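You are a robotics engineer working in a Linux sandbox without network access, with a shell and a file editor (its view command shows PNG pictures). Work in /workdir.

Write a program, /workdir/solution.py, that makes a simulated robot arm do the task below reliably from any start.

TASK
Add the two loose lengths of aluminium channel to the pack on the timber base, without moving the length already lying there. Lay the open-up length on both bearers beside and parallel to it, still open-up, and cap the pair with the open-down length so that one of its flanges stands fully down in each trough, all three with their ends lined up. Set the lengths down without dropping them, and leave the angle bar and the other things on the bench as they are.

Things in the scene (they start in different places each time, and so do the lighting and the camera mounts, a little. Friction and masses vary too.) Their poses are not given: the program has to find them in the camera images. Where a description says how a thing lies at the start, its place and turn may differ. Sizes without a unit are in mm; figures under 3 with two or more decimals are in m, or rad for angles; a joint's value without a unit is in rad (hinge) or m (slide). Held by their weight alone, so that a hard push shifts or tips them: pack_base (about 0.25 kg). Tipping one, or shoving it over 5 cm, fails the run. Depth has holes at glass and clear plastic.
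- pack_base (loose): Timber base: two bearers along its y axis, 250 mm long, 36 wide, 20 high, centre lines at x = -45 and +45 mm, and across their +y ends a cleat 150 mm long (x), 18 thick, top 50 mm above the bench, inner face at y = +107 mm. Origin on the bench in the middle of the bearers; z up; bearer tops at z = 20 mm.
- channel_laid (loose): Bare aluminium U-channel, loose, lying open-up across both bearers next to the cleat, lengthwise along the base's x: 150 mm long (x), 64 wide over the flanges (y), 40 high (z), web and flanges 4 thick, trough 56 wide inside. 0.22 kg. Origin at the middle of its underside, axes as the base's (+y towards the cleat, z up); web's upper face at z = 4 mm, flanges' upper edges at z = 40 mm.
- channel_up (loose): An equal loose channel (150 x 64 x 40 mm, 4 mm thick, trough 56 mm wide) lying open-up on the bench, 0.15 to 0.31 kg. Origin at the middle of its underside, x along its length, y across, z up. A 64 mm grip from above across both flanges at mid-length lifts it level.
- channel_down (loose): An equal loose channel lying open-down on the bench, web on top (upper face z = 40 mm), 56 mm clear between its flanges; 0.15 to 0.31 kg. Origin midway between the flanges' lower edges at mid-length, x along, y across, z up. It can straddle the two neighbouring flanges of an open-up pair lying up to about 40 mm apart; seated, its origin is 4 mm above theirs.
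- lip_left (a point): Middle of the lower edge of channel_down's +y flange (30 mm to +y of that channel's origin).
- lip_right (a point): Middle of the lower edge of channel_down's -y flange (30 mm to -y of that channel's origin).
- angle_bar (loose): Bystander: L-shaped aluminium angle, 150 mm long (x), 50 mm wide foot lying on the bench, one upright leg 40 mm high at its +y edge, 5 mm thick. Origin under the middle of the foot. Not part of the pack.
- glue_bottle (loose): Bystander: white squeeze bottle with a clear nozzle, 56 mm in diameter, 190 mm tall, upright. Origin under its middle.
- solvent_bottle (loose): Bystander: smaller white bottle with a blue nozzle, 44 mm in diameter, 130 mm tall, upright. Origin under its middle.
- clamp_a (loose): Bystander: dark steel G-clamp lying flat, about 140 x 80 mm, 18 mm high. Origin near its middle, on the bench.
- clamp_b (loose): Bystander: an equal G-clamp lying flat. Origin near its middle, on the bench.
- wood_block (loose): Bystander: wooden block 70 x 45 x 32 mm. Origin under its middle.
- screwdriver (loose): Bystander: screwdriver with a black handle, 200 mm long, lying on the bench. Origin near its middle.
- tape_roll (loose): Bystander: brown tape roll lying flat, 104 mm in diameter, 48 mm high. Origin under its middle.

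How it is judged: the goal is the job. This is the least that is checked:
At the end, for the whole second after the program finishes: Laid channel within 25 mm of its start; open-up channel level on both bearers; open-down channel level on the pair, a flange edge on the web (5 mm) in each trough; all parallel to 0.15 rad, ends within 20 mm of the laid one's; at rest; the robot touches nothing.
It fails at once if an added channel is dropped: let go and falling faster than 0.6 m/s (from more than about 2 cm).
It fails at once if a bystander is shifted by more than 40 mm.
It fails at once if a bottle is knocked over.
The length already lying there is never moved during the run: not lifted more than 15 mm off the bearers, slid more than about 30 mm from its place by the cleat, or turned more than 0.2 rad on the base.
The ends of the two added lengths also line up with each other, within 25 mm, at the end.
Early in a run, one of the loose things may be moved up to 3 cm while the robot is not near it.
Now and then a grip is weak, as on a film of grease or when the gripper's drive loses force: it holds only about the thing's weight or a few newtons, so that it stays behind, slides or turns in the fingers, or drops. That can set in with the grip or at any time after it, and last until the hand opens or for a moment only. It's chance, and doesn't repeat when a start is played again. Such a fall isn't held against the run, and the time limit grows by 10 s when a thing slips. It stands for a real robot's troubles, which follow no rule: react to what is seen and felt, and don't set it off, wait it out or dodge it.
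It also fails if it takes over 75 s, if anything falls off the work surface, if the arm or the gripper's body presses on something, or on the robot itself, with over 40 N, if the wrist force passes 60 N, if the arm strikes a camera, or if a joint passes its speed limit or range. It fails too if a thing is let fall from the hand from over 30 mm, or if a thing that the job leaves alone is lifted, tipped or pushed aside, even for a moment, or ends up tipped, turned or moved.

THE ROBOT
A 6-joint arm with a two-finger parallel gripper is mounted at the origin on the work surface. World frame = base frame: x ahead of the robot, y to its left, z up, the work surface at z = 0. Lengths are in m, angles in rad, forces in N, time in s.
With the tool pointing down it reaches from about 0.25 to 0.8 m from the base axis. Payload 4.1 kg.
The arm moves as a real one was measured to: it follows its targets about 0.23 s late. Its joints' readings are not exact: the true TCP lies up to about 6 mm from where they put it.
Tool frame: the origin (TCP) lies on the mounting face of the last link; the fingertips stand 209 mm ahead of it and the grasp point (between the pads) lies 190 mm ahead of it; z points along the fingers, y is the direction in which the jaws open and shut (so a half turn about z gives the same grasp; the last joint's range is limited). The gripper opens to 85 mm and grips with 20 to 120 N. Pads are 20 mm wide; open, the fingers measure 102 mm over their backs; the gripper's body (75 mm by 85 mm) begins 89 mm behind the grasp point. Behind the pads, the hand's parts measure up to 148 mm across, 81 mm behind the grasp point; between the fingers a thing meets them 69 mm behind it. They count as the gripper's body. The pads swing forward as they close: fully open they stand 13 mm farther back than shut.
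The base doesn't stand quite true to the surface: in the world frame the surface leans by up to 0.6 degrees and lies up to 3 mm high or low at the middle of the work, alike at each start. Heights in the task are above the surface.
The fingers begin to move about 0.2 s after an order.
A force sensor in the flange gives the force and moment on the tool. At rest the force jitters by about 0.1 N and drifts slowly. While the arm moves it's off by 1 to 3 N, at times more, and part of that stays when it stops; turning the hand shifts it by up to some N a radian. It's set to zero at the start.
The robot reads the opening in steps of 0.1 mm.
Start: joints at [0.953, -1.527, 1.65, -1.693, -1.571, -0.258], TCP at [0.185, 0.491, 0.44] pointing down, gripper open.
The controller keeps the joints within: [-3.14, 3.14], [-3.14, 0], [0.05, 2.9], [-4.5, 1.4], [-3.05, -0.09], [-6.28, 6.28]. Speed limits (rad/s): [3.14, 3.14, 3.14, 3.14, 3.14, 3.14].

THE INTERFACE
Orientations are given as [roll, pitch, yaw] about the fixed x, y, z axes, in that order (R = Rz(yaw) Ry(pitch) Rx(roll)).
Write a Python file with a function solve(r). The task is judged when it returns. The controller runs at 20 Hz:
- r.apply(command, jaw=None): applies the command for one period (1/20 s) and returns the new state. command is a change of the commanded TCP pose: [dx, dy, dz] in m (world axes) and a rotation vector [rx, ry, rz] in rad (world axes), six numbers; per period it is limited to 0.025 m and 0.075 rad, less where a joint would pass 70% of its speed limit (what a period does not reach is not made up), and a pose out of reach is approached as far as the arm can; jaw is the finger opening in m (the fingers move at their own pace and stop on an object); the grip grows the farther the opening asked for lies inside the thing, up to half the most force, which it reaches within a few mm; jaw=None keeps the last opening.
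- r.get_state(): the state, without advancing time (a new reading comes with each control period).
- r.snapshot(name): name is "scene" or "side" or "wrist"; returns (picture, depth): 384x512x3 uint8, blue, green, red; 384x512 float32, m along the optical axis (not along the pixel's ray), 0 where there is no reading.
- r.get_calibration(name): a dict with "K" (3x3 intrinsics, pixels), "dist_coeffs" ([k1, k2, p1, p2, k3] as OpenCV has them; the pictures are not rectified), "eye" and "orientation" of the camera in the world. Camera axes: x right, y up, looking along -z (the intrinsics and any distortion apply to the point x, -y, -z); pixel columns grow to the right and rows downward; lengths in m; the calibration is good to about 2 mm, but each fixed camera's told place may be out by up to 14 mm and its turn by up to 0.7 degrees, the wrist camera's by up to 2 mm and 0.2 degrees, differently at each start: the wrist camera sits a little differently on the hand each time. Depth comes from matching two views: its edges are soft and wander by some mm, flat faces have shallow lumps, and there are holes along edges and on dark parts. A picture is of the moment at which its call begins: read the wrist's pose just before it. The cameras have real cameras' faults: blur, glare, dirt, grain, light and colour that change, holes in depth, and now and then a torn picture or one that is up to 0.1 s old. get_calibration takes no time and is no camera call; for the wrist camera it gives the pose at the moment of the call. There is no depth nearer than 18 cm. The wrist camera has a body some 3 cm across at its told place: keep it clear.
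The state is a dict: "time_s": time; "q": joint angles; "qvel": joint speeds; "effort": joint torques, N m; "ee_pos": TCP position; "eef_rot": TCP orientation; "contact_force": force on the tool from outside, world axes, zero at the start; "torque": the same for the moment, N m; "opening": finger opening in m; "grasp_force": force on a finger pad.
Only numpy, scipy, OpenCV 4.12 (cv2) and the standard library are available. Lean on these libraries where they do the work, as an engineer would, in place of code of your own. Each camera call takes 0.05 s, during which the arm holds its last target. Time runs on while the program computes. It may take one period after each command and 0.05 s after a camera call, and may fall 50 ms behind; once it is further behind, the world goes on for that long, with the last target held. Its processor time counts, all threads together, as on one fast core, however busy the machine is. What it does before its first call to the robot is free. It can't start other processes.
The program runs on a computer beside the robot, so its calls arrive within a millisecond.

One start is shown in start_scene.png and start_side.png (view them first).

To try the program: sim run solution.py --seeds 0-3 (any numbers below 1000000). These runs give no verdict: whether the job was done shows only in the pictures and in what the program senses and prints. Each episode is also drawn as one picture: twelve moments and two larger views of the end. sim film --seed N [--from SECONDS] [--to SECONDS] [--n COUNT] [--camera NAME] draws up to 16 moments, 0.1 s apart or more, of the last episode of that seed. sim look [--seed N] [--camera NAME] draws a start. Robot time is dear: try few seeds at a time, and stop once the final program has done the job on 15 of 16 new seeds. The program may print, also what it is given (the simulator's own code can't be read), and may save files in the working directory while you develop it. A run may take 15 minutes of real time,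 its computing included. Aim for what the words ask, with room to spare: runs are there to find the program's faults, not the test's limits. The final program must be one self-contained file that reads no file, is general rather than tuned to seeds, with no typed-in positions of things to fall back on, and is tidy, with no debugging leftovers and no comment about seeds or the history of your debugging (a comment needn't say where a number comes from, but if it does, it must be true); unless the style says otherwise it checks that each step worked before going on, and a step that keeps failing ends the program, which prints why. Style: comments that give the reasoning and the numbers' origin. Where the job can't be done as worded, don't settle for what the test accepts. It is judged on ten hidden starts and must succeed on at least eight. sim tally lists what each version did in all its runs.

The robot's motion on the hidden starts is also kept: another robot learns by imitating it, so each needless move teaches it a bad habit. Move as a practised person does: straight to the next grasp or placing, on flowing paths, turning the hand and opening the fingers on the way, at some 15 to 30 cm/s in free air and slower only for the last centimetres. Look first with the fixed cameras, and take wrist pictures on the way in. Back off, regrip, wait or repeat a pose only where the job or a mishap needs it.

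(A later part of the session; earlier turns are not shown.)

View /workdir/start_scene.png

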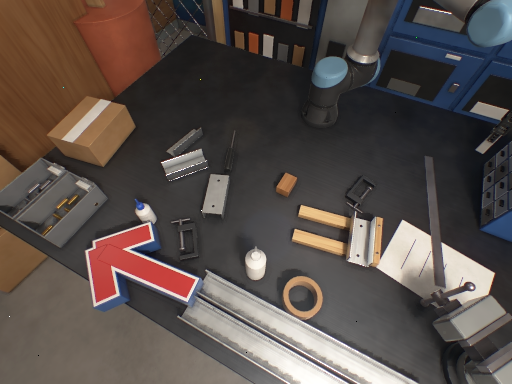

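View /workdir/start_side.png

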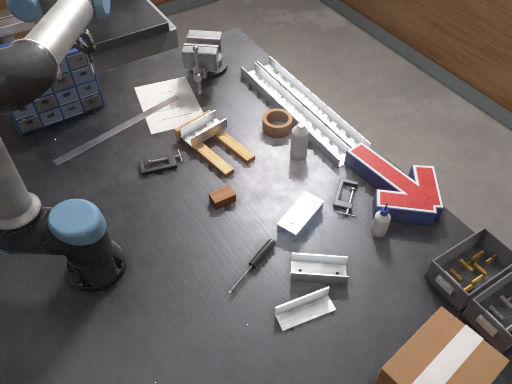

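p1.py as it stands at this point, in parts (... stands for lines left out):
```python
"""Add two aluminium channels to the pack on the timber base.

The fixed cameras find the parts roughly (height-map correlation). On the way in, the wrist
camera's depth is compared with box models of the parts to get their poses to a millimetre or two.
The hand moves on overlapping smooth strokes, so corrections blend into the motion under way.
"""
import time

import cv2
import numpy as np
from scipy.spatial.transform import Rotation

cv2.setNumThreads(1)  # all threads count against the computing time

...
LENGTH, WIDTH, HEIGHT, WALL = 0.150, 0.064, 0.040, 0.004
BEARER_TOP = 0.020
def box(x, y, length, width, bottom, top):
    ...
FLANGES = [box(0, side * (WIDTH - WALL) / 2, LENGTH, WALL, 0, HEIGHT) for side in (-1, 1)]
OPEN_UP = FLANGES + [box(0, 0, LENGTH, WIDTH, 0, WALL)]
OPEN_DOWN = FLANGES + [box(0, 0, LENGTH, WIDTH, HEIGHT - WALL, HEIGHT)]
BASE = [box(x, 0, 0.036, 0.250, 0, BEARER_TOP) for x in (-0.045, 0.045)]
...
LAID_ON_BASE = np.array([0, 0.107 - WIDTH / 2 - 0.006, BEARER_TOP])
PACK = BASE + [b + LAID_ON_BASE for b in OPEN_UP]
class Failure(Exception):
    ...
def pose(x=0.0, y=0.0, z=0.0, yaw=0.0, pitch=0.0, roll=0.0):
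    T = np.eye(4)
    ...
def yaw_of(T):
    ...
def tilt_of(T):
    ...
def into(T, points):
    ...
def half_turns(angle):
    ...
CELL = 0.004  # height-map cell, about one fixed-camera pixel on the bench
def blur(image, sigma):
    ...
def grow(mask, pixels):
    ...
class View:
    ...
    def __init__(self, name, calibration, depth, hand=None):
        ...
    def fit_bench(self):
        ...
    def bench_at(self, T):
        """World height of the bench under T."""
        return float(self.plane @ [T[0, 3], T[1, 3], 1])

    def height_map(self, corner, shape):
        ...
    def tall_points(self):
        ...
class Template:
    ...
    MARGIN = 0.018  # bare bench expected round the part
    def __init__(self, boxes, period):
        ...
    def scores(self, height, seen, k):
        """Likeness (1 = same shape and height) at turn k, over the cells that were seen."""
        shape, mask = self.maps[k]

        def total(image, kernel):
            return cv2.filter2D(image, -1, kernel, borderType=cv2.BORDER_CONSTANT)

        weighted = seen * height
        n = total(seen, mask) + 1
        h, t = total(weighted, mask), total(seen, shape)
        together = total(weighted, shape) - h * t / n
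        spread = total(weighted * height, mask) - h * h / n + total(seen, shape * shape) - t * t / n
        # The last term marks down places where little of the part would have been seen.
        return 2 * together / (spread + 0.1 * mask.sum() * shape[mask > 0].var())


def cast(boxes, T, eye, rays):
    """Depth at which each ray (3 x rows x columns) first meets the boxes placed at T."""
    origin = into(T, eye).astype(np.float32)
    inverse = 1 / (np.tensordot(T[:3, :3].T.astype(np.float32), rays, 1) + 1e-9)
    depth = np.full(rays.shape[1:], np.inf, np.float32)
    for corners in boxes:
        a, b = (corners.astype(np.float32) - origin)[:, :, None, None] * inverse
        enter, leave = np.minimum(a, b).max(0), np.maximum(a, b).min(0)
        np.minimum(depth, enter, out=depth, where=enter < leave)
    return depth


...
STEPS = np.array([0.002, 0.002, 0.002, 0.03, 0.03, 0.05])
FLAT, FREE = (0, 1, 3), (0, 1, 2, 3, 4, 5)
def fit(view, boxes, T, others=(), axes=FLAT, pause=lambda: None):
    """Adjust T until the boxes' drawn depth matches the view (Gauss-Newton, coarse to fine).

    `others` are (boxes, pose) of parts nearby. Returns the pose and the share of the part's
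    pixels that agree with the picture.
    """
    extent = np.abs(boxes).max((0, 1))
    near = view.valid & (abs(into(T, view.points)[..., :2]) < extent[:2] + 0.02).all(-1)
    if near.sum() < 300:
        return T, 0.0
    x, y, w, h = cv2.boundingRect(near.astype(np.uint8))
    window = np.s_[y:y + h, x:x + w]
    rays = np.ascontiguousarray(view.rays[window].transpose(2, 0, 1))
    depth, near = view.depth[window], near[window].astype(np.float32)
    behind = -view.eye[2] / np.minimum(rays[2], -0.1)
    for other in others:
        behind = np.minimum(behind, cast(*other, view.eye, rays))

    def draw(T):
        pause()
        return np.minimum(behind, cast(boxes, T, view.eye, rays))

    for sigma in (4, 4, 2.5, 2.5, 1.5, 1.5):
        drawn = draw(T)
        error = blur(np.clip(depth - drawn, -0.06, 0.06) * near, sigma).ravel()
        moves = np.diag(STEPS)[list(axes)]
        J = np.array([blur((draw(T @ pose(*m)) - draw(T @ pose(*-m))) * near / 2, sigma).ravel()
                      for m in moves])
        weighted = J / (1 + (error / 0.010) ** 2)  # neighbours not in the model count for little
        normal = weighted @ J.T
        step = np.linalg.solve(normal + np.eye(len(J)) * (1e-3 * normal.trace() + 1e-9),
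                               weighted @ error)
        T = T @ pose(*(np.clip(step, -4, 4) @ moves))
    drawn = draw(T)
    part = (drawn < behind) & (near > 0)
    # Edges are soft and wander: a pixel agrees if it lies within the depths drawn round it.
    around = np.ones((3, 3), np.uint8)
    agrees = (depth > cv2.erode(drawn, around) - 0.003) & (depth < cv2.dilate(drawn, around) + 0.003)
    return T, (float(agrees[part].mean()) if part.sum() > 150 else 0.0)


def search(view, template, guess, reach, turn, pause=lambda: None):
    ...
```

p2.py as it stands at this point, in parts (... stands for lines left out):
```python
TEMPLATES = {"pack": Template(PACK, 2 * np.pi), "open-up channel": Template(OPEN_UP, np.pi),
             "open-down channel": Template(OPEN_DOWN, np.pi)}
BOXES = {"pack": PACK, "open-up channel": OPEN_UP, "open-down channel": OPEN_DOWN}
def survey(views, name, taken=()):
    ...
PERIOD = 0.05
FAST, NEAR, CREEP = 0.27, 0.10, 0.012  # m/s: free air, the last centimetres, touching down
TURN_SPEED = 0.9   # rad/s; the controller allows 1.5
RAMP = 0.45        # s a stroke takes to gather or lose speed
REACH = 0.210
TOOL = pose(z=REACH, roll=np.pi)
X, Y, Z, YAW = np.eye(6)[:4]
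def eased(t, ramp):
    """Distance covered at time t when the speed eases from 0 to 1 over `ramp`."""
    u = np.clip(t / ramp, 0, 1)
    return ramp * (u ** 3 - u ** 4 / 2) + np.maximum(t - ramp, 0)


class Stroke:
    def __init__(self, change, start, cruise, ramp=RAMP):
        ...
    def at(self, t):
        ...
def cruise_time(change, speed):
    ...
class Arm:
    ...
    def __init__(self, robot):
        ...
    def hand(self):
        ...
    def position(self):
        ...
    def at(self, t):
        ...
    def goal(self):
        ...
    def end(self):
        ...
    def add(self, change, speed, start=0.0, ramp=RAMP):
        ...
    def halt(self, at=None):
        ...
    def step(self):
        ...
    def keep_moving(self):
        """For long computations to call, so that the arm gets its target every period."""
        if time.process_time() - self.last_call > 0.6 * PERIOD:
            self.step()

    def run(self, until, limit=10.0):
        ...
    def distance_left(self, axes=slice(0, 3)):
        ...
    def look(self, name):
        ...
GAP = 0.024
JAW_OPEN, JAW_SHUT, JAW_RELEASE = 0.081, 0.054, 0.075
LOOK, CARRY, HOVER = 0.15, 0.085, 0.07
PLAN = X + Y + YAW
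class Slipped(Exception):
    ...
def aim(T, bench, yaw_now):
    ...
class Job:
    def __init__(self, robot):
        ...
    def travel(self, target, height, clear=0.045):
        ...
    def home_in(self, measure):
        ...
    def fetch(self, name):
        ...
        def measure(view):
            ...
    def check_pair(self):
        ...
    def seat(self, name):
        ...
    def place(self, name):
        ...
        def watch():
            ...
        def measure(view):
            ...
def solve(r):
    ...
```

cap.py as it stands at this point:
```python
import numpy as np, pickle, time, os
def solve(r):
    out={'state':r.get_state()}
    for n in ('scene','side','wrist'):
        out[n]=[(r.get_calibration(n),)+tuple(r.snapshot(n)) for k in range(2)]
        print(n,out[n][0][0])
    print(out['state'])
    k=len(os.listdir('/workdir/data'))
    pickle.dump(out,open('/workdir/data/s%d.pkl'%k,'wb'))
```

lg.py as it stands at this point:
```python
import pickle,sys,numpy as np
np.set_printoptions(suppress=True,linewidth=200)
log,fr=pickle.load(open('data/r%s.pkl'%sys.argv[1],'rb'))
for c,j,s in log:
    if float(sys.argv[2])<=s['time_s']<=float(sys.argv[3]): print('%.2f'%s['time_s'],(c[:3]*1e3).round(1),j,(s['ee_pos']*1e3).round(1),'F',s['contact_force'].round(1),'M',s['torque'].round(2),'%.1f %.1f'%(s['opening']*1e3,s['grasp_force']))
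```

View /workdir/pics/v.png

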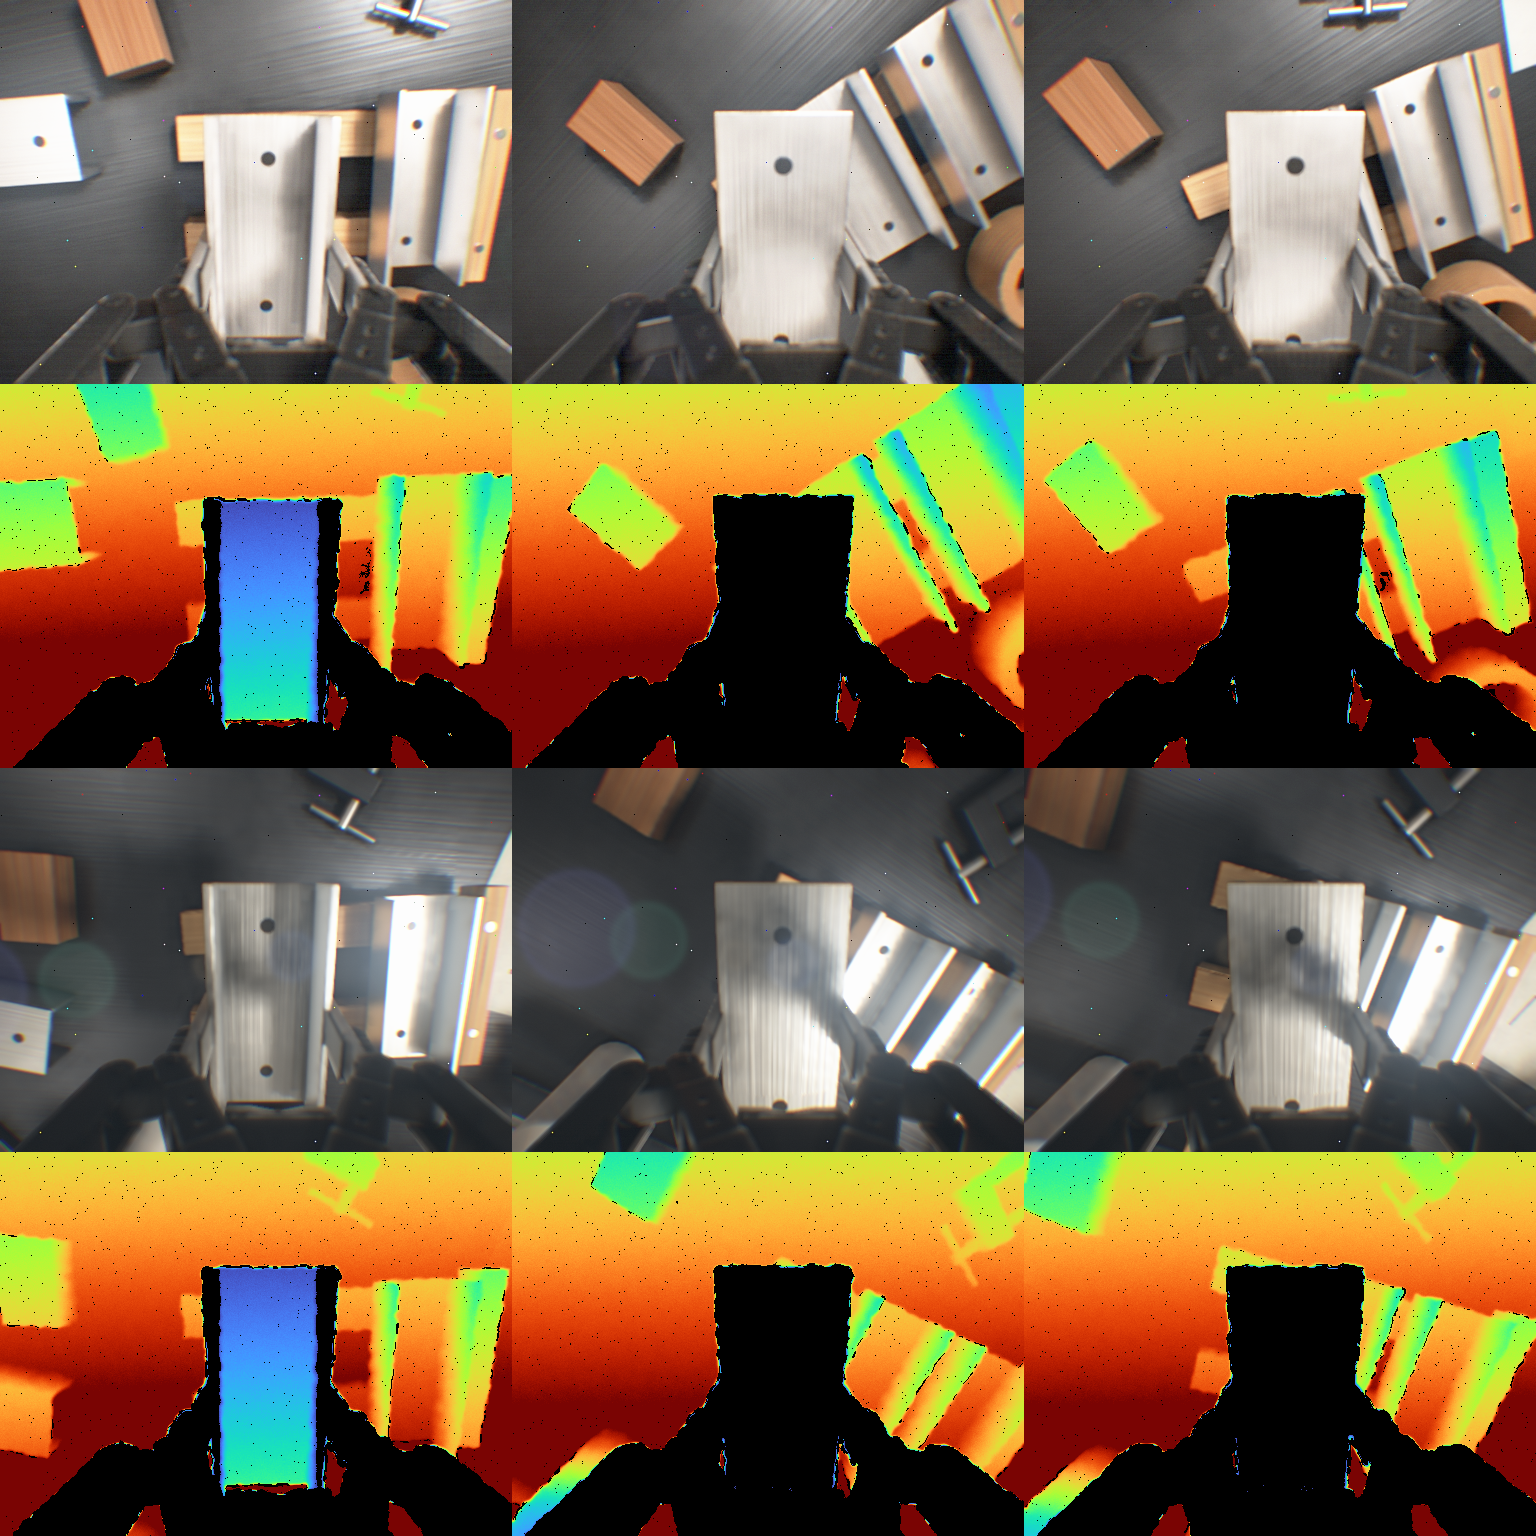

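```bash
cd /workdir; cat > solution.py <<'E'
"""Add two aluminium channels to the pack on the timber base.

The fixed cameras find the parts roughly, by correlating height maps. On the way in, the wrist
camera's depth is compared with box models of the parts, which gives their poses to about a
millimetre. The hand moves on overlapping smooth strokes, so corrections blend into the motion
under way. Each channel is gripped across its flanges, watched while carried, set down by touch
and checked from above; after a mishap it is found again and fetched from where it lies.
"""
import time

import cv2
import numpy as np
from scipy.spatial.transform import Rotation

cv2.setNumThreads(1)  # all threads count against the computing time


class Failure(Exception):
    """The job cannot go on."""


class Mishap(Exception):
    """A step went wrong in a way that a fresh look and a new grip can mend."""


# ---------------------------------------------------------------- poses (4x4 matrices)
def pose(x=0.0, y=0.0, z=0.0, yaw=0.0, pitch=0.0, roll=0.0):
    T = np.eye(4)
    T[:3, :3] = Rotation.from_euler("xyz", [roll, pitch, yaw]).as_matrix()
    T[:3, 3] = x, y, z
    return T


def numbers(T):
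    """The arguments of pose() that give T."""
    return np.r_[T[:3, 3], Rotation.from_matrix(T[:3, :3]).as_euler("xyz")[::-1]]


def yaw_of(T):
    return np.arctan2(T[1, 0], T[0, 0])


def tilt_of(T):
    return np.arccos(np.clip(T[2, 2], -1, 1))


def into(T, points):
    """Points expressed in the frame T."""
    return (points - T[:3, 3]) @ T[:3, :3]


def wrap(angle, period=2 * np.pi):
    return (angle + period / 2) % period - period / 2


def facing(T, yaw):
    """A channel is the same end for end: the one of its two poses that points nearer to `yaw`."""
    return T if np.cos(yaw_of(T) - yaw) >= 0 else T @ pose(yaw=np.pi)


# ---------------------------------------------------------------- the parts (the task's sizes, m)
LENGTH, WIDTH, HEIGHT, WALL = 0.150, 0.064, 0.040, 0.004
BEARER_TOP = 0.020


def box(x, y, length, width, bottom, top):
    return np.array([[x - length / 2, y - width / 2, bottom], [x + length / 2, y + width / 2, top]])


FLANGES = [box(0, side * (WIDTH - WALL) / 2, LENGTH, WALL, 0, HEIGHT) for side in (-1, 1)]
BASE = [box(x, 0, 0.036, 0.250, 0, BEARER_TOP) for x in (-0.045, 0.045)]
BASE.append(box(0, 0.116, 0.150, 0.018, BEARER_TOP, 0.050))
# Some 6 mm from the cleat's inner face. Only a first guess: the wrist camera measures it.
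LAID_ON_BASE = pose(0, 0.107 - 0.006 - WIDTH / 2, BEARER_TOP)
PACK, UP, DOWN = "pack", "open-up channel", "open-down channel"
BOXES = {UP: FLANGES + [box(0, 0, LENGTH, WIDTH, 0, WALL)],
         DOWN: FLANGES + [box(0, 0, LENGTH, WIDTH, HEIGHT - WALL, HEIGHT)]}
BOXES[PACK] = BASE + [b + LAID_ON_BASE[:3, 3] for b in BOXES[UP]]


def extent(boxes):
    """Half length and half width."""
    return np.abs(boxes).max((0, 1))[:2]


# ---------------------------------------------------------------- seeing
CELL = 0.008     # height-map cell: the fixed cameras resolve no finer
NEAREST = 0.18   # no depth nearer than this


def blur(image, sigma):
    return cv2.GaussianBlur(image, (0, 0), sigma)


def grow(mask, pixels):
    return cv2.dilate(mask.astype(np.uint8), np.ones((2 * pixels + 1,) * 2, np.uint8)) > 0


def shrink(mask, pixels):
    return ~grow(~mask, pixels)


class Picture:
    """A depth picture with its camera's eye and rays, and the grip frame when it was taken."""
    pixel_rays = {}

    def __init__(self, name, calibration, depth, grip):
        stride = 2 if name == "wrist" else 1  # about 2 mm a pixel is enough at close range
        if name not in self.pixel_rays:
            v, u = np.mgrid[:depth.shape[0]:stride, :depth.shape[1]:stride].astype(np.float32)
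            p = cv2.undistortPoints(np.dstack([u, v]).reshape(-1, 1, 2), calibration["K"],
                                    calibration["dist_coeffs"]).reshape(*u.shape, 2)
            self.pixel_rays[name] = np.dstack([p[..., 0], -p[..., 1], -np.ones_like(u)])
        turn = Rotation.from_euler("xyz", calibration["orientation"]).as_matrix()
        self.rays = self.pixel_rays[name] @ turn.T.astype(np.float32)
        self.eye = np.array(calibration["eye"], np.float32)
        self.depth = np.ascontiguousarray(depth[::stride, ::stride])
        self.name, self.grip = name, grip


class BenchView:
    """A picture's points, sheared so that the bench seen in it is z = 0.

    That takes the bench's lean and the camera's mounting error out of all heights.
    """

    def __init__(self, picture):
        self.eye, self.rays, self.depth = picture.eye.copy(), picture.rays.copy(), picture.depth
        self.points = self.eye + self.rays * self.depth[..., None]
        self.valid = self.depth > 0
        if picture.name == "wrist":
            # Leave out the hand, its load, and the soft edges round them and round large holes.
            x, y, z = into(picture.grip, self.points).transpose(2, 0, 1)
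            own = self.valid & (abs(x) < 0.085) & (abs(y) < 0.055) & (z > -0.005)
            self.valid &= ~grow(own | grow(shrink(~self.valid, 2), 2), 3)
        self.plane = self.fit_bench()
        for a in (self.rays, self.eye, self.points):
            a[..., 2] -= a[..., :2] @ self.plane[:2]
        self.eye[2] -= self.plane[2]
        self.points[..., 2] -= self.plane[2]

    def fit_bench(self):
        p = self.points[::3, ::3][self.valid[::3, ::3]].astype(float)
        p = p[(abs(p[:, 2]) < 0.04) & (np.hypot(p[:, 0], p[:, 1]) < 0.85)]
        if len(p) < 100:
            return np.zeros(3, np.float32)
        A = np.c_[p[:, :2], np.ones(len(p))]
        error = p[:, 2] - np.percentile(p[:, 2], 25)  # everything else stands above the bench
        for band in (0.010, 0.006, 0.004, 0.003):
            near = abs(error) <= max(band, np.percentile(abs(error), 10))
            plane = np.linalg.lstsq(A[near], p[near, 2], rcond=None)[0]
            error = p[:, 2] - A @ plane
        return plane.astype(np.float32)

    def bench_at(self, T):
        """World height of the bench under T."""
        return float(self.plane @ [T[0, 3], T[1, 3], 1])

    def height_map(self, corner, shape):
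        """Heights on a grid that starts at `corner`, and how well each cell was seen (0 to 1)."""
        p = self.points[self.valid]
        ij = np.round((p[:, :2] - corner) / CELL).astype(int)
        keep = (ij >= 0).all(1) & (ij < shape).all(1) & (p[:, 2] > -0.02) & (p[:, 2] < 0.2)
        top = np.full(shape, -1, np.float32)
        np.maximum.at(top, tuple(ij[keep].T), p[keep, 2])
        hit = (top > -1).astype(np.float32)
        cover = blur(hit, 0.5)
        height = blur(np.clip(top, 0, 0.07) * hit, 0.5) / np.maximum(cover, 1e-3)
        return height, np.minimum(2 * cover, 1)

    def tall_points(self):
        """Points, one per cubic centimetre, of things too tall to carry a channel over."""
        z = self.points[..., 2]
        tall = shrink(self.valid & (z > 0.075) & (z < 0.2), 1)  # shrinking drops stray pixels
        return np.unique(np.round(self.points[tall], 2), axis=0)


class LoadView:
    """The part of a wrist picture that shows the held channel, in the grip frame.

    Much of the channel is too near to give depth, but the hole it leaves has its outline, so
    holes count as the nearest depth. Whatever lies below FLOOR is flattened onto that plane.
    """
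    FLOOR = pose(z=-0.035)  # a channel that has slid this far is out of the fingers

    def __init__(self, picture):
        frame = picture.grip @ self.FLOOR
        self.eye = into(frame, picture.eye).astype(np.float32)
        self.rays = picture.rays @ frame[:3, :3].astype(np.float32)
        floor = -self.eye[2] / np.minimum(self.rays[..., 2], -0.1)
        self.depth = np.minimum(np.maximum(cv2.medianBlur(picture.depth, 3), NEAREST), floor)
        self.points = self.eye + self.rays * self.depth[..., None]
        # At the pads' height: the stretch ahead of the fingers, and the strip between them.
        x, y, _ = (self.eye + self.rays * (floor * (1 - 0.055 / self.eye[2]))[..., None]).transpose(2, 0, 1)
        self.valid = ((x > 0.025) & (abs(y) < 0.048)) | ((x > -0.045) & (abs(y) < 0.018))


class Template:
    """A part's softened height map at every 7.5 degrees of turn, for finding it in a view."""
    MARGIN = 0.018  # bare bench expected round the part

    def __init__(self, boxes, period):
        self.period = period
        self.yaws = np.arange(0, period - 1e-6, np.pi / 24)
        size = extent(boxes) + self.MARGIN
        self.radius = int(np.hypot(*size) / CELL) + 1
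        gx, gy = np.mgrid[-self.radius:self.radius + 1, -self.radius:self.radius + 1] * CELL
        self.maps = []
        for yaw in self.yaws:
            x, y = np.cos(yaw) * gx + np.sin(yaw) * gy, np.cos(yaw) * gy - np.sin(yaw) * gx
            height = np.zeros_like(x)
            for low, high in boxes:
                # Soft depth edges and the cell's size smear a 4 mm flange to about 14 mm.
                middle, half = (low + high) / 2, np.maximum((high - low) / 2, 0.007)
                inside = (np.clip((half[0] - abs(x - middle[0])) / CELL + 0.5, 0, 1)
                          * np.clip((half[1] - abs(y - middle[1])) / CELL + 0.5, 0, 1))
                height = np.maximum(height, high[2] * inside)
            mask = ((abs(x) < size[0]) & (abs(y) < size[1])).astype(np.float32)
            self.maps.append((blur(height.astype(np.float32), 0.75) * mask, mask))

    def scores(self, height, seen, k):
        """Likeness (1 = same shape and height) at turn k, over the cells that were seen."""
        shape, mask = self.maps[k]

        def total(image, kernel):
            return cv2.filter2D(image, -1, kernel, borderType=cv2.BORDER_CONSTANT)

        weighted = seen * height
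        n = total(seen, mask) + 1
        h, t = total(weighted, mask), total(seen, shape)
        together = total(weighted, shape) - h * t / n
        spread = total(weighted * height, mask) - h * h / n + total(seen, shape * shape) - t * t / n
        # The last term marks down places where little of the part would have been seen.
        return 2 * together / (spread + 0.1 * mask.sum() * shape[mask > 0].var())


TEMPLATES = {name: Template(BOXES[name], 2 * np.pi if name == PACK else np.pi) for name in BOXES}


def search(view, name, guess, reach, turn, pause=lambda: None):
    """Best match for a part lying on the bench within `reach` and `turn` of the guess."""
    template = TEMPLATES[name]
    n = round(reach / CELL)
    corner = guess[:2, 3] - (n + template.radius) * CELL
    height, seen = view.height_map(corner, (2 * (n + template.radius) + 1,) * 2)
    inner = (slice(template.radius, -template.radius),) * 2
    best = guess, -1.0
    for k, yaw in enumerate(template.yaws):
        change = wrap(yaw - yaw_of(guess), template.period)
        if abs(change) <= turn:
            pause()
            _, score, _, (j, i) = cv2.minMaxLoc(template.scores(height, seen, k)[inner])
            if score > best[1]:
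                x, y = guess[:2, 3] + (np.array([i, j]) - n) * CELL
                best = pose(x, y, 0, yaw_of(guess) + change), score
    return best


def survey(first, second, name, taken):
    """Rough pose and score of a part anywhere in reach, clear of the (boxes, pose) in `taken`.

    The first view proposes places; the second, which may be 3 cm off from it, gives its opinion.
    """
    template = TEMPLATES[name]
    corner, shape = np.array([0.0, -0.76]), (112, 190)
    grid = np.dstack([*(np.mgrid[:shape[0], :shape[1]] * CELL + corner[:, None, None]), np.zeros(shape)])
    allowed = abs(np.hypot(grid[..., 0], grid[..., 1]) - 0.52) < 0.30  # the arm's reach
    for boxes, T in taken:
        allowed &= (abs(into(T, grid)[..., :2]) > extent(boxes)).any(-1)
    height, seen = first.height_map(corner, shape)
    # Every other turn is enough to propose a place.
    scores = np.array([template.scores(height, seen, k) * allowed
                       for k in range(0, len(template.yaws), 2)])
    found = []
    for _ in range(3):
        k, i, j = np.unravel_index(scores.argmax(), scores.shape)
        scores[:, max(i - 5, 0):i + 6, max(j - 5, 0):j + 6] = 0
        T, score = search(first, name, pose(*grid[i, j], template.yaws[2 * k]), CELL, 0.14)
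        found.append((T, (score + search(second, name, T, 0.032, 0.14)[1]) / 2))
    return max(found, key=lambda f: f[1])


def cast(boxes, T, eye, rays):
    """Depth at which each ray (3 x rows x columns) first meets the boxes placed at T."""
    origin = into(T, eye).astype(np.float32)
    inverse = 1 / (np.tensordot(T[:3, :3].T.astype(np.float32), rays, 1) + 1e-9)
    depth = np.full(rays.shape[1:], np.inf, np.float32)
    for corners in boxes:
        a, b = (corners.astype(np.float32) - origin)[:, :, None, None] * inverse
        enter, leave = np.minimum(a, b).max(0), np.maximum(a, b).min(0)
        np.minimum(depth, enter, out=depth, where=enter < leave)
    return depth


# Trial steps of the fit along x, y, z, yaw, pitch and roll: each moves an edge by about a pixel.
STEPS = np.diag([0.002, 0.002, 0.002, 0.03, 0.03, 0.05])
FLAT, PINCHED, FREE = STEPS[[0, 1, 3]], STEPS[[0, 1, 2, 4]], STEPS
GOOD_FIT = 0.85  # true fits score 0.95 and more


def fit(view, boxes, T, others=(), moves=FLAT, pause=lambda: None):
    """Adjust T until the boxes' drawn depth matches the view (Gauss-Newton, coarse to fine).

    `others` are the (boxes, pose) of parts nearby. Returns the pose and its quality: the share
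    of the part's pixels that agree with the picture, or 0 if one of its boxes is not there.
    """
    near = view.valid & (abs(into(T, view.points)[..., :2]) < extent(boxes) + 0.02).all(-1)
    if near.sum() < 300:
        return T, 0.0
    x, y, w, h = cv2.boundingRect(near.astype(np.uint8))
    window = np.s_[y:y + h, x:x + w]
    rays = np.ascontiguousarray(view.rays[window].transpose(2, 0, 1))
    depth, near = view.depth[window], near[window].astype(np.float32)
    behind = -view.eye[2] / np.minimum(rays[2], -0.1)
    for other in others:
        behind = np.minimum(behind, cast(*other, view.eye, rays))

    def draw(T, boxes=boxes):
        pause()
        return np.maximum(np.minimum(behind, cast(boxes, T, view.eye, rays)), NEAREST)

    def soften(difference, sigma):
        return blur(np.clip(difference, -0.08, 0.08) * near, sigma).ravel()

    for sigma in (4, 4, 2.5, 2.5, 1.5, 1.5):
        error = soften(depth - draw(T), sigma)
        J = np.array([soften(draw(T @ pose(*m)) - draw(T @ pose(*-m)), sigma) / 2 for m in moves])
        weighted = J / (1 + (error / 0.010) ** 2)  # neighbours not in the model count for little
        normal = weighted @ J.T
        step = np.linalg.solve(normal + np.eye(len(J)) * (1e-3 * normal.trace() + 1e-9),
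                               weighted @ error)
        T = T @ pose(*(np.clip(step, -4, 4) @ moves))

    drawn = draw(T)
    part = (drawn < behind) & (near > 0)
    if part.sum() < 200:
        return T, 0.0
    for k in range(len(boxes)):
        # A thin flange has too few pixels to tell in the share, so each box is looked for alone.
        without = draw(T, boxes[:k] + boxes[k + 1:])
        expected, seen = soften(drawn - without, 2.5), soften(depth - without, 2.5)
        if expected @ expected > 0.01 and seen @ expected < 0.3 * (expected @ expected):
            return T, 0.0
    # Edges are soft and wander: a pixel agrees if it lies within the depths drawn round it.
    around = np.ones((3, 3), np.uint8)
    agrees = (depth > cv2.erode(drawn, around) - 0.003) & (depth < cv2.dilate(drawn, around) + 0.003)
    return T, float(agrees[part].mean())


def webs(view):
    """Poses of the flat faces in a wrist view that could be a channel's web, however it leans."""
    points = blur(view.points, 1.0)
    normals = np.cross(np.gradient(points, axis=0), np.gradient(points, axis=1))
    normals /= np.linalg.norm(normals, axis=2, keepdims=True) + 1e-12
    bend = np.linalg.norm(normals - blur(normals, 2.0), axis=2)
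    known = grow(shrink(~view.valid, 1), 2)
    holes = blur((~view.valid).astype(np.float32), 1.0)
    return points, normals, bend, known, holes


# ---------------------------------------------------------------- moving
PERIOD = 0.05
FAST, LIFT, NEAR, CREEP = 0.27, 0.18, 0.10, 0.010  # m/s: free air, rising, closing in, touching down
TURN_SPEED = 1.0  # rad/s; the controller allows 1.5
RAMP = 0.45       # s that a stroke takes to gather or lose speed
# The grip frame (z up) is where a held channel's origin lies. At a 64 mm opening the fingertips
# stand about 203 mm from the TCP, so they stay some 7 mm above the channel's underside.
TOOL = pose(z=0.210, roll=np.pi)
Z = np.eye(6)[2]
YAW = np.eye(6)[3]


def eased(t, ramp):
    """Distance covered at time t when the speed eases from 0 to 1 over `ramp`."""
    u = np.clip(t / ramp, 0, 1)
    return ramp * (u ** 3 - u ** 4 / 2) + np.maximum(t - ramp, 0)


class Stroke:
    """A smooth change of the grip frame's six numbers that takes `cruise` + `ramp` seconds."""

    def __init__(self, change, start, cruise, ramp=RAMP):
        self.change, self.start, self.cruise, self.ramp = change, start, max(cruise, 0.02), ramp
        self.end = start + self.cruise + ramp

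    def at(self, t):
        t = t - self.start
        share = (eased(t, self.ramp) - eased(t - self.cruise, self.ramp)) / self.cruise
        return np.multiply.outer(share, self.change)


def cruise_time(change, speed):
    return max(np.linalg.norm(change[:3]) / speed, np.linalg.norm(change[3:]) / TURN_SPEED)


class Arm:
    """Steers the grip frame [x, y, z, yaw, pitch, roll] along a sum of strokes."""

    def __init__(self, robot):
        self.robot = robot
        self.state = robot.get_state()
        self.sent = numbers(self.grip())
        self.origin, self.strokes, self.clock = self.sent.copy(), [], 0.0
        self.behind = 0.0  # s lost to pictures and not yet made up
        self.jaw = None
        self.watch = lambda: None  # called after every period
        self.last_call = time.process_time()

    def grip(self):
        return pose(*self.state["ee_pos"], *self.state["eef_rot"][::-1]) @ np.linalg.inv(TOOL)

    def height(self):
        return self.grip()[2, 3]

    def push(self):
        """Upward force on the tool."""
        return self.state["contact_force"][2]

    def at(self, t):
        return self.origin + sum(s.at(t) for s in self.strokes)

    def goal(self):
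        return self.origin + sum(s.change for s in self.strokes)

    def end(self):
        return max([self.clock] + [s.end for s in self.strokes])

    def left(self, axes=2):
        """Distance still to go, in plan or (axes=3) in space."""
        return np.linalg.norm((self.goal()[:3] - self.grip()[:3, 3])[:axes])

    def add(self, change, speed, start=0.0, ramp=RAMP):
        self.strokes.append(Stroke(change, max(start, self.clock), cruise_time(change, speed), ramp))
        return self.strokes[-1]

    def stop_descent(self, back=0.0):
        """Drop all strokes and take the target back to the height that the arm has reached."""
        self.origin, self.strokes = self.sent.copy(), []
        self.origin[2] = max(self.sent[2], self.height() + back)

    def brake(self):
        """Drop all strokes and come smoothly to rest."""
        speed = (self.at(self.clock + PERIOD) - self.at(self.clock)) / PERIOD
        slowing = Stroke(speed * 0.3, self.clock - 0.3, 0.3, 0.3)  # joined at its full speed
        self.origin, self.strokes = self.sent - slowing.at(self.clock), [slowing]

    def step(self):
        # A period lost to a picture is made up over the next two, which keeps the speed even.
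        extra = min(self.behind, PERIOD / 2)
        self.behind -= extra
        self.clock += PERIOD + extra
        change = self.at(self.clock) - self.sent
        # Kept inside the controller's limits, so that `sent` stays the true target.
        change /= max(1, np.linalg.norm(change[:3]) / 0.022, np.linalg.norm(change[3:]) / 0.07)
        old, new = pose(*self.sent) @ TOOL, pose(*(self.sent + change)) @ TOOL
        turn = Rotation.from_matrix(new[:3, :3] @ old[:3, :3].T).as_rotvec()
        self.state = self.robot.apply(np.r_[new[:3, 3] - old[:3, 3], turn], jaw=self.jaw)
        self.sent = self.sent + change
        self.last_call = time.process_time()
        self.watch()

    def keep_moving(self):
        """For long computations to call, so that the arm gets its target every period."""
        if time.process_time() - self.last_call > 0.7 * PERIOD:
            self.step()

    def run(self, until, patience=1.0):
        """Step until the condition holds; False if it still doesn't `patience` s after the strokes."""
        stop = self.end() + patience
        while not until():
            if self.clock >= stop:
                return False
            self.step()
        return True

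    def look(self, name):
        self.state = self.robot.get_state()
        calibration = self.robot.get_calibration(name)
        _, depth = self.robot.snapshot(name)
        self.last_call = time.process_time()
        self.behind = PERIOD
        return Picture(name, calibration, depth, self.grip())


def route(arm, change, start, obstacles):
    """Strokes for a level move: straight, or bowed just enough to pass tall things at 4 cm."""
    cruise = cruise_time(change, FAST)
    times = start + np.linspace(0, cruise + RAMP, 25)
    before = arm.at(times) + np.zeros((25, 1))
    sideways = np.array([-change[1], change[0], 0, 0, 0, 0]) / (np.hypot(*change[:2]) + 1e-9)
    quarter = (cruise + RAMP) / 4
    plans = []
    for bow in sorted(np.arange(-0.12, 0.13, 0.03), key=abs):
        strokes = [Stroke(change, start, cruise)] + [
            Stroke(sign * bow * sideways, start + delay, quarter, quarter)
            for sign, delay in ((1, 0), (-1, 2 * quarter))]
        path = before + sum(s.at(times) for s in strokes)
        dx, dy = (obstacles[:, k] - path[:, k, None] for k in (0, 1))
        cos, sin = np.cos(path[:, 3, None]), np.sin(path[:, 3, None])
        along, across = abs(cos * dx + sin * dy), abs(cos * dy - sin * dx)
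        # In plan the loaded hand is a cross: the channel one way, the knuckles the other.
        room = np.minimum(*(np.maximum(along - a, across - b)
                            for a, b in ((LENGTH / 2, WIDTH / 2), (0.04, 0.074)))).min(1, initial=1)
        # Close to the robot's own base the joints would have to turn too fast.
        room = np.minimum(room, np.hypot(path[:, 0], path[:, 1]) - 0.24)
        plans.append(((np.maximum(0.04 - room, 0) ** 2).sum() + 0.05 * bow ** 2, strokes))
        if bow == 0 and plans[0][0] == 0:
            break
    return min(plans, key=lambda p: p[0])[1]


# ---------------------------------------------------------------- the job
# Between the pair: a finger (9 mm) needs room to open in it, and the cap's 56 mm must span it
# and two flanges. This leaves about 10 mm to spare for the one and 12 mm a side for the other.
GAP = 0.024
JAW_OPEN = 0.081     # 8 mm of room on either side of a channel
JAW_SHUT = 0.054     # far enough inside it for the full grip, and plainly different when empty
JAW_RELEASE = 0.075
LOOK = 0.15          # grip frame's height at which the wrist camera sees a part and its neighbours
HOVER = 0.07         # fingertips 4 cm above a channel
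CARRY = 0.085        # 25 mm over the pack's flanges, and no farther to fall than need be
TRIES = 4


def hand_underside(x, y, margin):
    """Lowest height, in the grip frame, of the open hand over each point (from the task's sizes)."""
    x, y = abs(x) - margin, abs(y) - margin
    low = np.where((x < 0.043) & (y < 0.043), 0.10, np.inf)                        # body
    low = np.where((x < 0.02) & (y < 0.074), np.interp(y, [0.049, 0.074], [0.045, 0.09]), low)  # links
    return np.where((x < 0.01) & (y < 0.049), 0.007, low)                          # fingers


def choose_hold(view, name, T):
    """The channel's pose in the grip frame: mid-length and deep, unless neighbours are in the way."""
    own = np.isfinite(cast(BOXES[name], T, view.eye, view.rays.transpose(2, 0, 1)))
    p = into(T, view.points[shrink(view.valid, 1) & ~grow(own, 3)])
    p = p[(abs(p[:, :2]) < 0.09).all(1) & (abs(p[:, 1]) > WIDTH / 2) & (p[:, 2] > 0.007)]
    for margin in (0.005, 0.0):
        for up in (0, 0.014):
            for along in (0, 0.012, -0.012, 0.024, -0.024, 0.036, -0.036):
                if (p[:, 2] - up > hand_underside(p[:, 0] - along, p[:, 1], margin)).sum() < 4:
                    return pose(-along, 0, -up)
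    return None


class Job:
    def __init__(self, robot):
        self.arm = Arm(robot)
        scene, side = BenchView(self.arm.look("scene")), BenchView(self.arm.look("side"))
        self.tall = scene.tall_points()
        self.poses = {}  # heights are above the bench
        for name in (PACK, DOWN, UP):
            T, score = survey(scene, side, name, [(BOXES[n], P) for n, P in self.poses.items()])
            print("DBG", name, numbers(T).round(3), round(score, 2))
            if score < 0.55:  # the parts score 0.7 and more
                raise Failure(f"the fixed cameras do not show the {name}")
            self.poses[name] = T
        self.base = self.poses.pop(PACK)
        self.on_base = [LAID_ON_BASE]  # the open-up lengths on the base, in its frame
        self.bench = 0.0               # world height of the bench where the wrist camera last looked
        self.hold = np.eye(4)          # the channel in the grip frame

    def pack_parts(self):
        return [(BASE, self.base)] + [(BOXES[UP], self.base @ P) for P in self.on_base]

    def seat(self, name):
        """Where the channel belongs."""
        if name == UP:
            return self.base @ self.on_base[0] @ pose(y=-WIDTH - GAP)
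        middle = np.mean([numbers(P) for P in self.on_base], axis=0)
        return self.base @ pose(*middle) @ pose(z=WALL)

    def aim(self, T):
        """The grip frame's numbers for the channel at T, with the hand turned the shorter way."""
        yaw = self.arm.goal()[3]
        target = numbers(facing(T, yaw) @ np.linalg.inv(self.hold)) + Z * self.bench
        target[3] = yaw + wrap(target[3] - yaw)
        return target

    def travel(self, target, height):
        """Rise to `height`, and once clear of the neighbours make for the spot above the target."""
        arm = self.arm
        clear = min(arm.sent[2] + 0.04, self.bench + height - 0.005)
        rise = self.bench + height - arm.goal()[2]
        change = (target - arm.goal()) * (1 - Z)
        if rise > 0.002:
            arm.add(Z * rise, LIFT)
        else:  # already higher: sink along the way
            change[2], clear = rise, -np.inf
        start = arm.clock
        while arm.at(start)[2] < clear and arm.sent[2] < self.bench + CARRY:
            start += PERIOD
        arm.strokes += route(arm, change, start, self.tall[self.tall[:, 2] > height - 0.015])

    def home_in(self, measure, what):
        """Steer by wrist pictures until two in a row agree, as a late or torn one would not."""
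        arm, last = self.arm, None
        for _ in range(8):
            target = measure(arm.look("wrist"))
            if target is not None:
                arm.add((target - arm.goal()) * (1 - Z), NEAR)
                print("DBG  t %.2f" % arm.state["time_s"], target.round(4), "left %.3f" % arm.left())
                if last is not None and (abs(target - last) < [0.004] * 3 + [0.06] * 3).all():
                    return target
                last = target
            arm.step()
            arm.step()
        raise Mishap(f"the wrist camera does not show the {what} clearly")

    def sight(self, view, name):
        """The loose channel's pose in a wrist view, or None."""
        pause, guess = self.arm.keep_moving, self.poses[name]
        if guess[2, 3] != 0:  # fallen or set down off the flat of the bench
            T, quality = fit(view, BOXES[name], guess, self.pack_parts(), FREE, pause)
        else:
            # It may have been moved 3 cm, and the fixed cameras may be 2 cm out.
            T, score = search(view, name, guess, 0.056, 0.4, pause)
            T, quality = fit(view, BOXES[name], T, pause=pause) if score > 0.5 else (T, 0)
            print("DBG  sight score %.2f q %.2f" % (score, quality))
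        return T if quality > GOOD_FIT else None

    def fetch(self, name):
        """Go to the channel and grip it across its flanges."""
        arm = self.arm
        self.hold, arm.jaw = np.eye(4), JAW_OPEN
        above = self.poses[name][2, 3]
        self.travel(self.aim(self.poses[name]), LOOK + above)
        arm.add(Z * (HOVER - LOOK), NEAR, arm.end() - 0.5)
        arm.run(lambda: arm.left() < 0.08 and abs(wrap(yaw_of(arm.grip()) - arm.goal()[3])) < 0.5)

        def measure(picture):
            view = BenchView(picture)
            T = self.sight(view, name)
            if T is None:
                return None
            self.poses[name], self.bench = facing(T, arm.goal()[3]), view.bench_at(T)
            self.tall = np.vstack([self.tall, view.tall_points()])
            arm.keep_moving()
            hold = choose_hold(view, name, self.poses[name])
            if hold is None:
                raise Failure(f"there is no room for the fingers beside the {name}")
            # A hold once shifted stays so: the next picture may not show what was in the way.
            self.hold = max(self.hold, hold, key=lambda H: np.linalg.norm(H[:3, 3]))
            return self.aim(T)

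        for _ in range(TRIES):
            target = self.home_in(measure, name)
            # The last stretch runs along the fingers, which matters if the channel leans.
            slant = np.r_[pose(*target)[:2, 2] * (HOVER - 0.02), 0, 0, 0, 0]
            ready = arm.end() - 0.6
            if np.linalg.norm(slant) > 0.002:
                ready = arm.add(slant, NEAR).end
            arm.add(target - arm.goal(), NEAR, ready)
            # One more look at the last moment for stopping, in case it was moved meanwhile.
            arm.run(lambda: arm.height() < target[2] + HOVER + 0.015)
            T = self.sight(BenchView(arm.look("wrist")), name)
            print("DBG  last look", None if T is None else (self.aim(T) - target).round(4), "h %.3f" % (arm.height() - target[2]))
            if T is None or np.linalg.norm((self.aim(T) - target)[:2]) < 0.005:
                break
            arm.stop_descent()
            arm.add(Z * (target[2] + HOVER - arm.goal()[2]), NEAR)
        else:
            raise Mishap(f"the {name} does not keep its place")

        free = arm.push()
        arm.run(lambda: arm.left(3) < 0.005 or arm.push() > free + 8)
        if arm.left(3) >= 0.005:
            arm.stop_descent(0.01)
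            raise Mishap(f"the fingers met something on the way down to the {name}")
        arm.jaw = JAW_SHUT
        closed = arm.clock + 0.6
        arm.run(lambda: arm.state["grasp_force"] > 20 or arm.clock > closed)
        print("DBG grip %.2f" % arm.state["time_s"], arm.state["opening"], arm.state["grasp_force"], numbers(self.hold).round(3))
        if arm.state["grasp_force"] <= 20 or not self.holding():
            raise Mishap(f"no firm grip on the {name}")

    def holding(self):
        return abs(self.arm.state["opening"] - WIDTH) < 0.006  # the pads give by about 3 mm

    def check_load(self, picture, name):
        """Measure how the channel sits in the fingers; True if it has slid or turned."""
        view = LoadView(picture)
        to_view = np.linalg.inv(view.FLOOR)
        for trial in (np.eye(4), pose(z=-0.015), pose(pitch=0.3), pose(pitch=-0.3)):
            T, quality = fit(view, BOXES[name], to_view @ self.hold @ trial, (), PINCHED,
                             self.arm.keep_moving)
            x, _, z, _, pitch, _ = numbers(view.FLOOR @ T)
            print("DBG  load %.2f" % self.arm.state["time_s"], numbers(view.FLOOR @ T).round(4), "q %.2f" % quality)
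            if quality > GOOD_FIT:
                hold = pose(x, 0, z, 0, pitch)
                if (abs(numbers(hold) - numbers(self.hold)) < [0.005] * 3 + [0.06] * 3).all():
                    return False
                print(f"The {name} has shifted in the fingers; allowing for it.")
                self.hold = hold
                return True
        return False

    def place(self, name):
        """Carry the channel to its seat, lower it until it touches, and let go."""
        arm = self.arm

        def watch():
            if not self.holding():
                self.poses[name] = pose(z=-self.bench) @ arm.grip() @ self.hold
                raise Mishap(f"the {name} slipped from the fingers")

        def measure(picture):
            self.check_load(picture, name)
            view, pause = BenchView(picture), arm.keep_moving
            boxes = BASE + [b + P[:3, 3] for P in self.on_base for b in BOXES[UP]]
            T, quality = self.base, 0
            if name == DOWN or measured:
                T, quality = fit(view, boxes, T, pause=pause)
            if quality < GOOD_FIT:
                T, _ = search(view, PACK, self.base, 0.056, 0.27, pause)
                T, quality = fit(view, boxes, T, pause=pause)
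            print("DBG  pack q %.2f" % quality)
            if quality < GOOD_FIT:
                return None
            self.base, self.bench = T, view.bench_at(T)
            if name == UP:
                laid, quality = fit(view, BOXES[UP], T @ self.on_base[0], [(BASE, T)], pause=pause)
                if quality > GOOD_FIT:
                    self.on_base[0] = np.linalg.inv(T) @ laid
            measured.append(T)
            return self.aim(self.seat(name))

        arm.watch, measured, lifted = watch, [], arm.height() + 0.03
        self.travel(self.aim(self.seat(name)), max(CARRY, self.poses[name][2, 3] + 0.045) - self.hold[2, 3])
        arm.run(lambda: arm.height() > lifted + 0.02)
        self.check_load(arm.look("wrist"), name)
        arm.run(lambda: arm.left() < 0.11)
        target = self.home_in(measure, PACK)

        # Contact is stiff and the arm lags, so the last 5 mm are crept; the force then stays near 15 N.
        down = arm.add(Z * (target - arm.goal() + 0.005), NEAR, arm.end() - 0.55)
        arm.add(Z * -0.012, CREEP, down.end - 0.2, 0.2)
        arm.run(lambda: arm.clock > down.start + 0.3)
        free = arm.push()
        touched = arm.run(lambda: arm.push() > free + 3.5, 0.3)
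        print("DBG touch %.2f" % arm.state["time_s"], touched, "%.4f" % (arm.height() - target[2]), round(arm.push() - free, 1))
        arm.stop_descent()
        arm.watch, arm.jaw = lambda: None, JAW_RELEASE
        arm.run(lambda: arm.state["opening"] > JAW_RELEASE - 0.003)
        self.poses[name] = self.seat(name)

    def inspect(self, name):
        """Rise from the channel and check that it lies as it should."""
        arm = self.arm
        arm.add(Z * (self.bench + LOOK - arm.goal()[2]), LIFT)
        arm.run(lambda: arm.height() > self.bench + CARRY)
        view = BenchView(arm.look("wrist"))
        T, quality = fit(view, BOXES[name], self.seat(name), self.pack_parts(), FREE, arm.keep_moving)
        error = numbers(np.linalg.inv(self.seat(name)) @ T)
        print("DBG inspect", error.round(4), "q %.2f" % quality)
        if name == UP:
            self.on_base.append(np.linalg.inv(self.base) @ self.seat(name) @ pose(*error[:2], 0, error[3]))

    def add(self, name):
        self.fetch(name)
        self.place(name)
        self.inspect(name)


def solve(r):
    job = Job(r)
    try:
        for name in (UP, DOWN):
            job.add(name)
    except (Failure, Mishap) as e:
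        print("STOP", repr(e), job.arm.state["time_s"])
        job.arm.watch = lambda: None
        job.arm.brake(); job.arm.jaw = JAW_OPEN
        job.arm.add(Z * (LOOK - job.arm.goal()[2]), LIFT)
    job.arm.run(lambda: job.arm.left(3) < 0.003)
    for n in ("wrist", "scene", "side"): job.arm.look(n)
E
cat > t3.py <<'E'
from solution import *
import pickle,glob
np.set_printoptions(suppress=True,linewidth=200)
def grip(st): return pose(*st["ee_pos"], *st["eef_rot"][::-1]) @ np.linalg.inv(TOOL)
def pic(fr): n,st,c,im,z=fr; return Picture(n,c,z,grip(st))
if __name__=='__main__':
  for s in range(8):
    d=pickle.load(open('data/s%d.pkl'%s,'rb'));t=time.process_time()
    a,b=[BenchView(Picture(n,d[n][0][0],d[n][0][2],None)) for n in('scene','side')];tk=[];o=[]
    tall=a.tall_points();t1=time.process_time()-t
    for n in (PACK,DOWN,UP):
        T,sc=survey(a,b,n,tk);tk.append((BOXES[n],T));o.append(np.r_[numbers(T)[[0,1,3]],sc].round(3))
    print(*o,len(tall),round(t1,2),round(time.process_time()-t,2))
  for tag in('25900','95838'):
    log,fr=pickle.load(open('data/r%s.pkl'%tag,'rb'))
    for f in fr:
        if f[0]=='wrist' and f[1]['grasp_force']>20:
            n=UP if f[1]['time_s']<16 else DOWN
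            v=LoadView(pic(f))
            for tr in (pose(),pose(.005,0,-.012),pose(pitch=.2),pose(pitch=-.2)):
                t=time.process_time()
                T,q=fit(v,BOXES[n],np.linalg.inv(v.FLOOR)@tr,(),PINCHED);print(n,numbers(v.FLOOR@T).round(4),round(q,2),round(time.process_time()-t,3))
E
python3 t3.py
```

```text
[ 0.552  0.208 -0.131  0.86 ] [ 0.456 -0.064  1.44   0.874] [ 0.592 -0.304  2.225  0.792] 2522 0.1 1.42
[ 0.552  0.216 -0.131  0.857] [ 0.512 -0.072  3.011  0.868] [ 0.56  -0.368  0.     0.774] 2769 0.04 1.22
[0.52  0.272 0.131 0.843] [ 0.56  -0.072  1.44   0.882] [ 0.448 -0.472  2.356  0.822] 2207 0.04 1.15
[0.544 0.168 0.131 0.857] [ 0.48  -0.336  2.487  0.878] [ 0.608 -0.208  2.88   0.794] 2199 0.04 1.16
[ 0.544  0.248 -0.131  0.821] [0.56  0.008 0.    0.871] [ 0.488 -0.416  0.524  0.734] 3567 0.04 0.86
[0.56  0.336 0.131 0.834] [ 0.344 -0.336  0.916  0.847] [ 0.592 -0.36   2.618  0.757] 2908 0.03 0.9
[ 0.544  0.272 -0.131  0.85 ] [ 0.544 -0.24   0.131  0.883] [ 0.536 -0.08   0.     0.756] 2820 0.03 0.86
[0.544 0.208 0.    0.848] [ 0.52  -0.376  0.131  0.862] [ 0.552 -0.232  0.131  0.823] 2070 0.04 1.11
open-up channel [-0.0002 -0.0006  0.0005  0.     -0.0057  0.    ] 1.0 0.019
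open-up channel [-0.0007 -0.0005  0.0005  0.     -0.0068  0.    ] 1.0 0.017
open-up channel [-0.0001 -0.0006  0.0005  0.     -0.0047  0.    ] 0.99 0.015
open-up channel [-0.0004 -0.0006  0.0005  0.     -0.0048  0.    ] 1.0 0.019
open-up channel [-0.0011 -0.0007  0.0005  0.     -0.0047  0.    ] 1.0 0.018
open-up channel [-0.0005 -0.0007  0.0005  0.     -0.0053  0.    ] 1.0 0.018
open-up channel [-0.0011 -0.0007  0.0005  0.     -0.0054  0.    ] 1.0 0.015
open-up channel [-0.0009 -0.0007  0.0005  0.     -0.0059  0.    ] 1.0 0.017
open-down channel [ 0.002  -0.0004  0.0029  0.      0.0023  0.    ] 1.0 0.017
open-down channel [ 0.0023 -0.0004  0.0017  0.     -0.0201  0.    ] 1.0 0.018
open-down channel [-0.0026 -0.0004  0.01    0.      0.1229  0.    ] 1.0 0.017
open-down channel [ 0.0022 -0.0004  0.0015  0.     -0.0247  0.    ] 1.0 0.018
open-down channel [ 0.0014 -0.0006  0.0031  0.      0.0203  0.    ] 1.0 0.017
open-down channel [ 0.002  -0.0006  0.0022  0.     -0.0005  0.    ] 1.0 0.018
open-down channel [-0.0028 -0.0007  0.0097  0.      0.1414  0.    ] 1.0 0.017
open-down channel [ 0.0031 -0.0007  0.0002  0.     -0.0463  0.    ] 1.0 0.019
open-up channel [-0.0003  0.     -0.0008  0.     -0.0059  0.    ] 1.0 0.017
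open-up channel [-0.0005  0.     -0.0008  0.     -0.0053  0.    ] 1.0 0.02
open-up channel [-0.0003  0.     -0.0008  0.     -0.0071  0.    ] 1.0 0.017
open-up channel [-0.0001  0.     -0.0008  0.     -0.0074  0.    ] 1.0 0.019
open-up channel [ 0.0001  0.     -0.001   0.     -0.0074  0.    ] 1.0 0.017
open-up channel [ 0.0001  0.     -0.001   0.     -0.0074  0.    ] 1.0 0.017
open-up channel [ 0.0004  0.     -0.0011  0.     -0.0089  0.    ] 1.0 0.016
open-up channel [ 0.0001  0.     -0.001   0.     -0.0071  0.    ] 1.0 0.018
open-down channel [ 0.0012 -0.0003  0.0007  0.     -0.025   0.    ] 1.0 0.017
open-down channel [ 0.001  -0.0003  0.0011  0.     -0.0167  0.    ] 1.0 0.017
open-down channel [-0.0014 -0.0003  0.0046  0.      0.0522  0.    ] 1.0 0.017
open-down channel [ 0.0019 -0.0003  0.      0.     -0.0319  0.    ] 1.0 0.019
open-down channel [-0.0009 -0.0004  0.0045  0.      0.0391  0.    ] 1.0 0.017
open-down channel [ 0.0006 -0.0004  0.0016  0.     -0.0103  0.    ] 1.0 0.017
open-down channel [-0.0037 -0.0004  0.0089  0.      0.1166  0.    ] 1.0 0.016
open-down channel [ 0.0007 -0.0004  0.0017  0.     -0.0102  0.    ] 1.0 0.018
```

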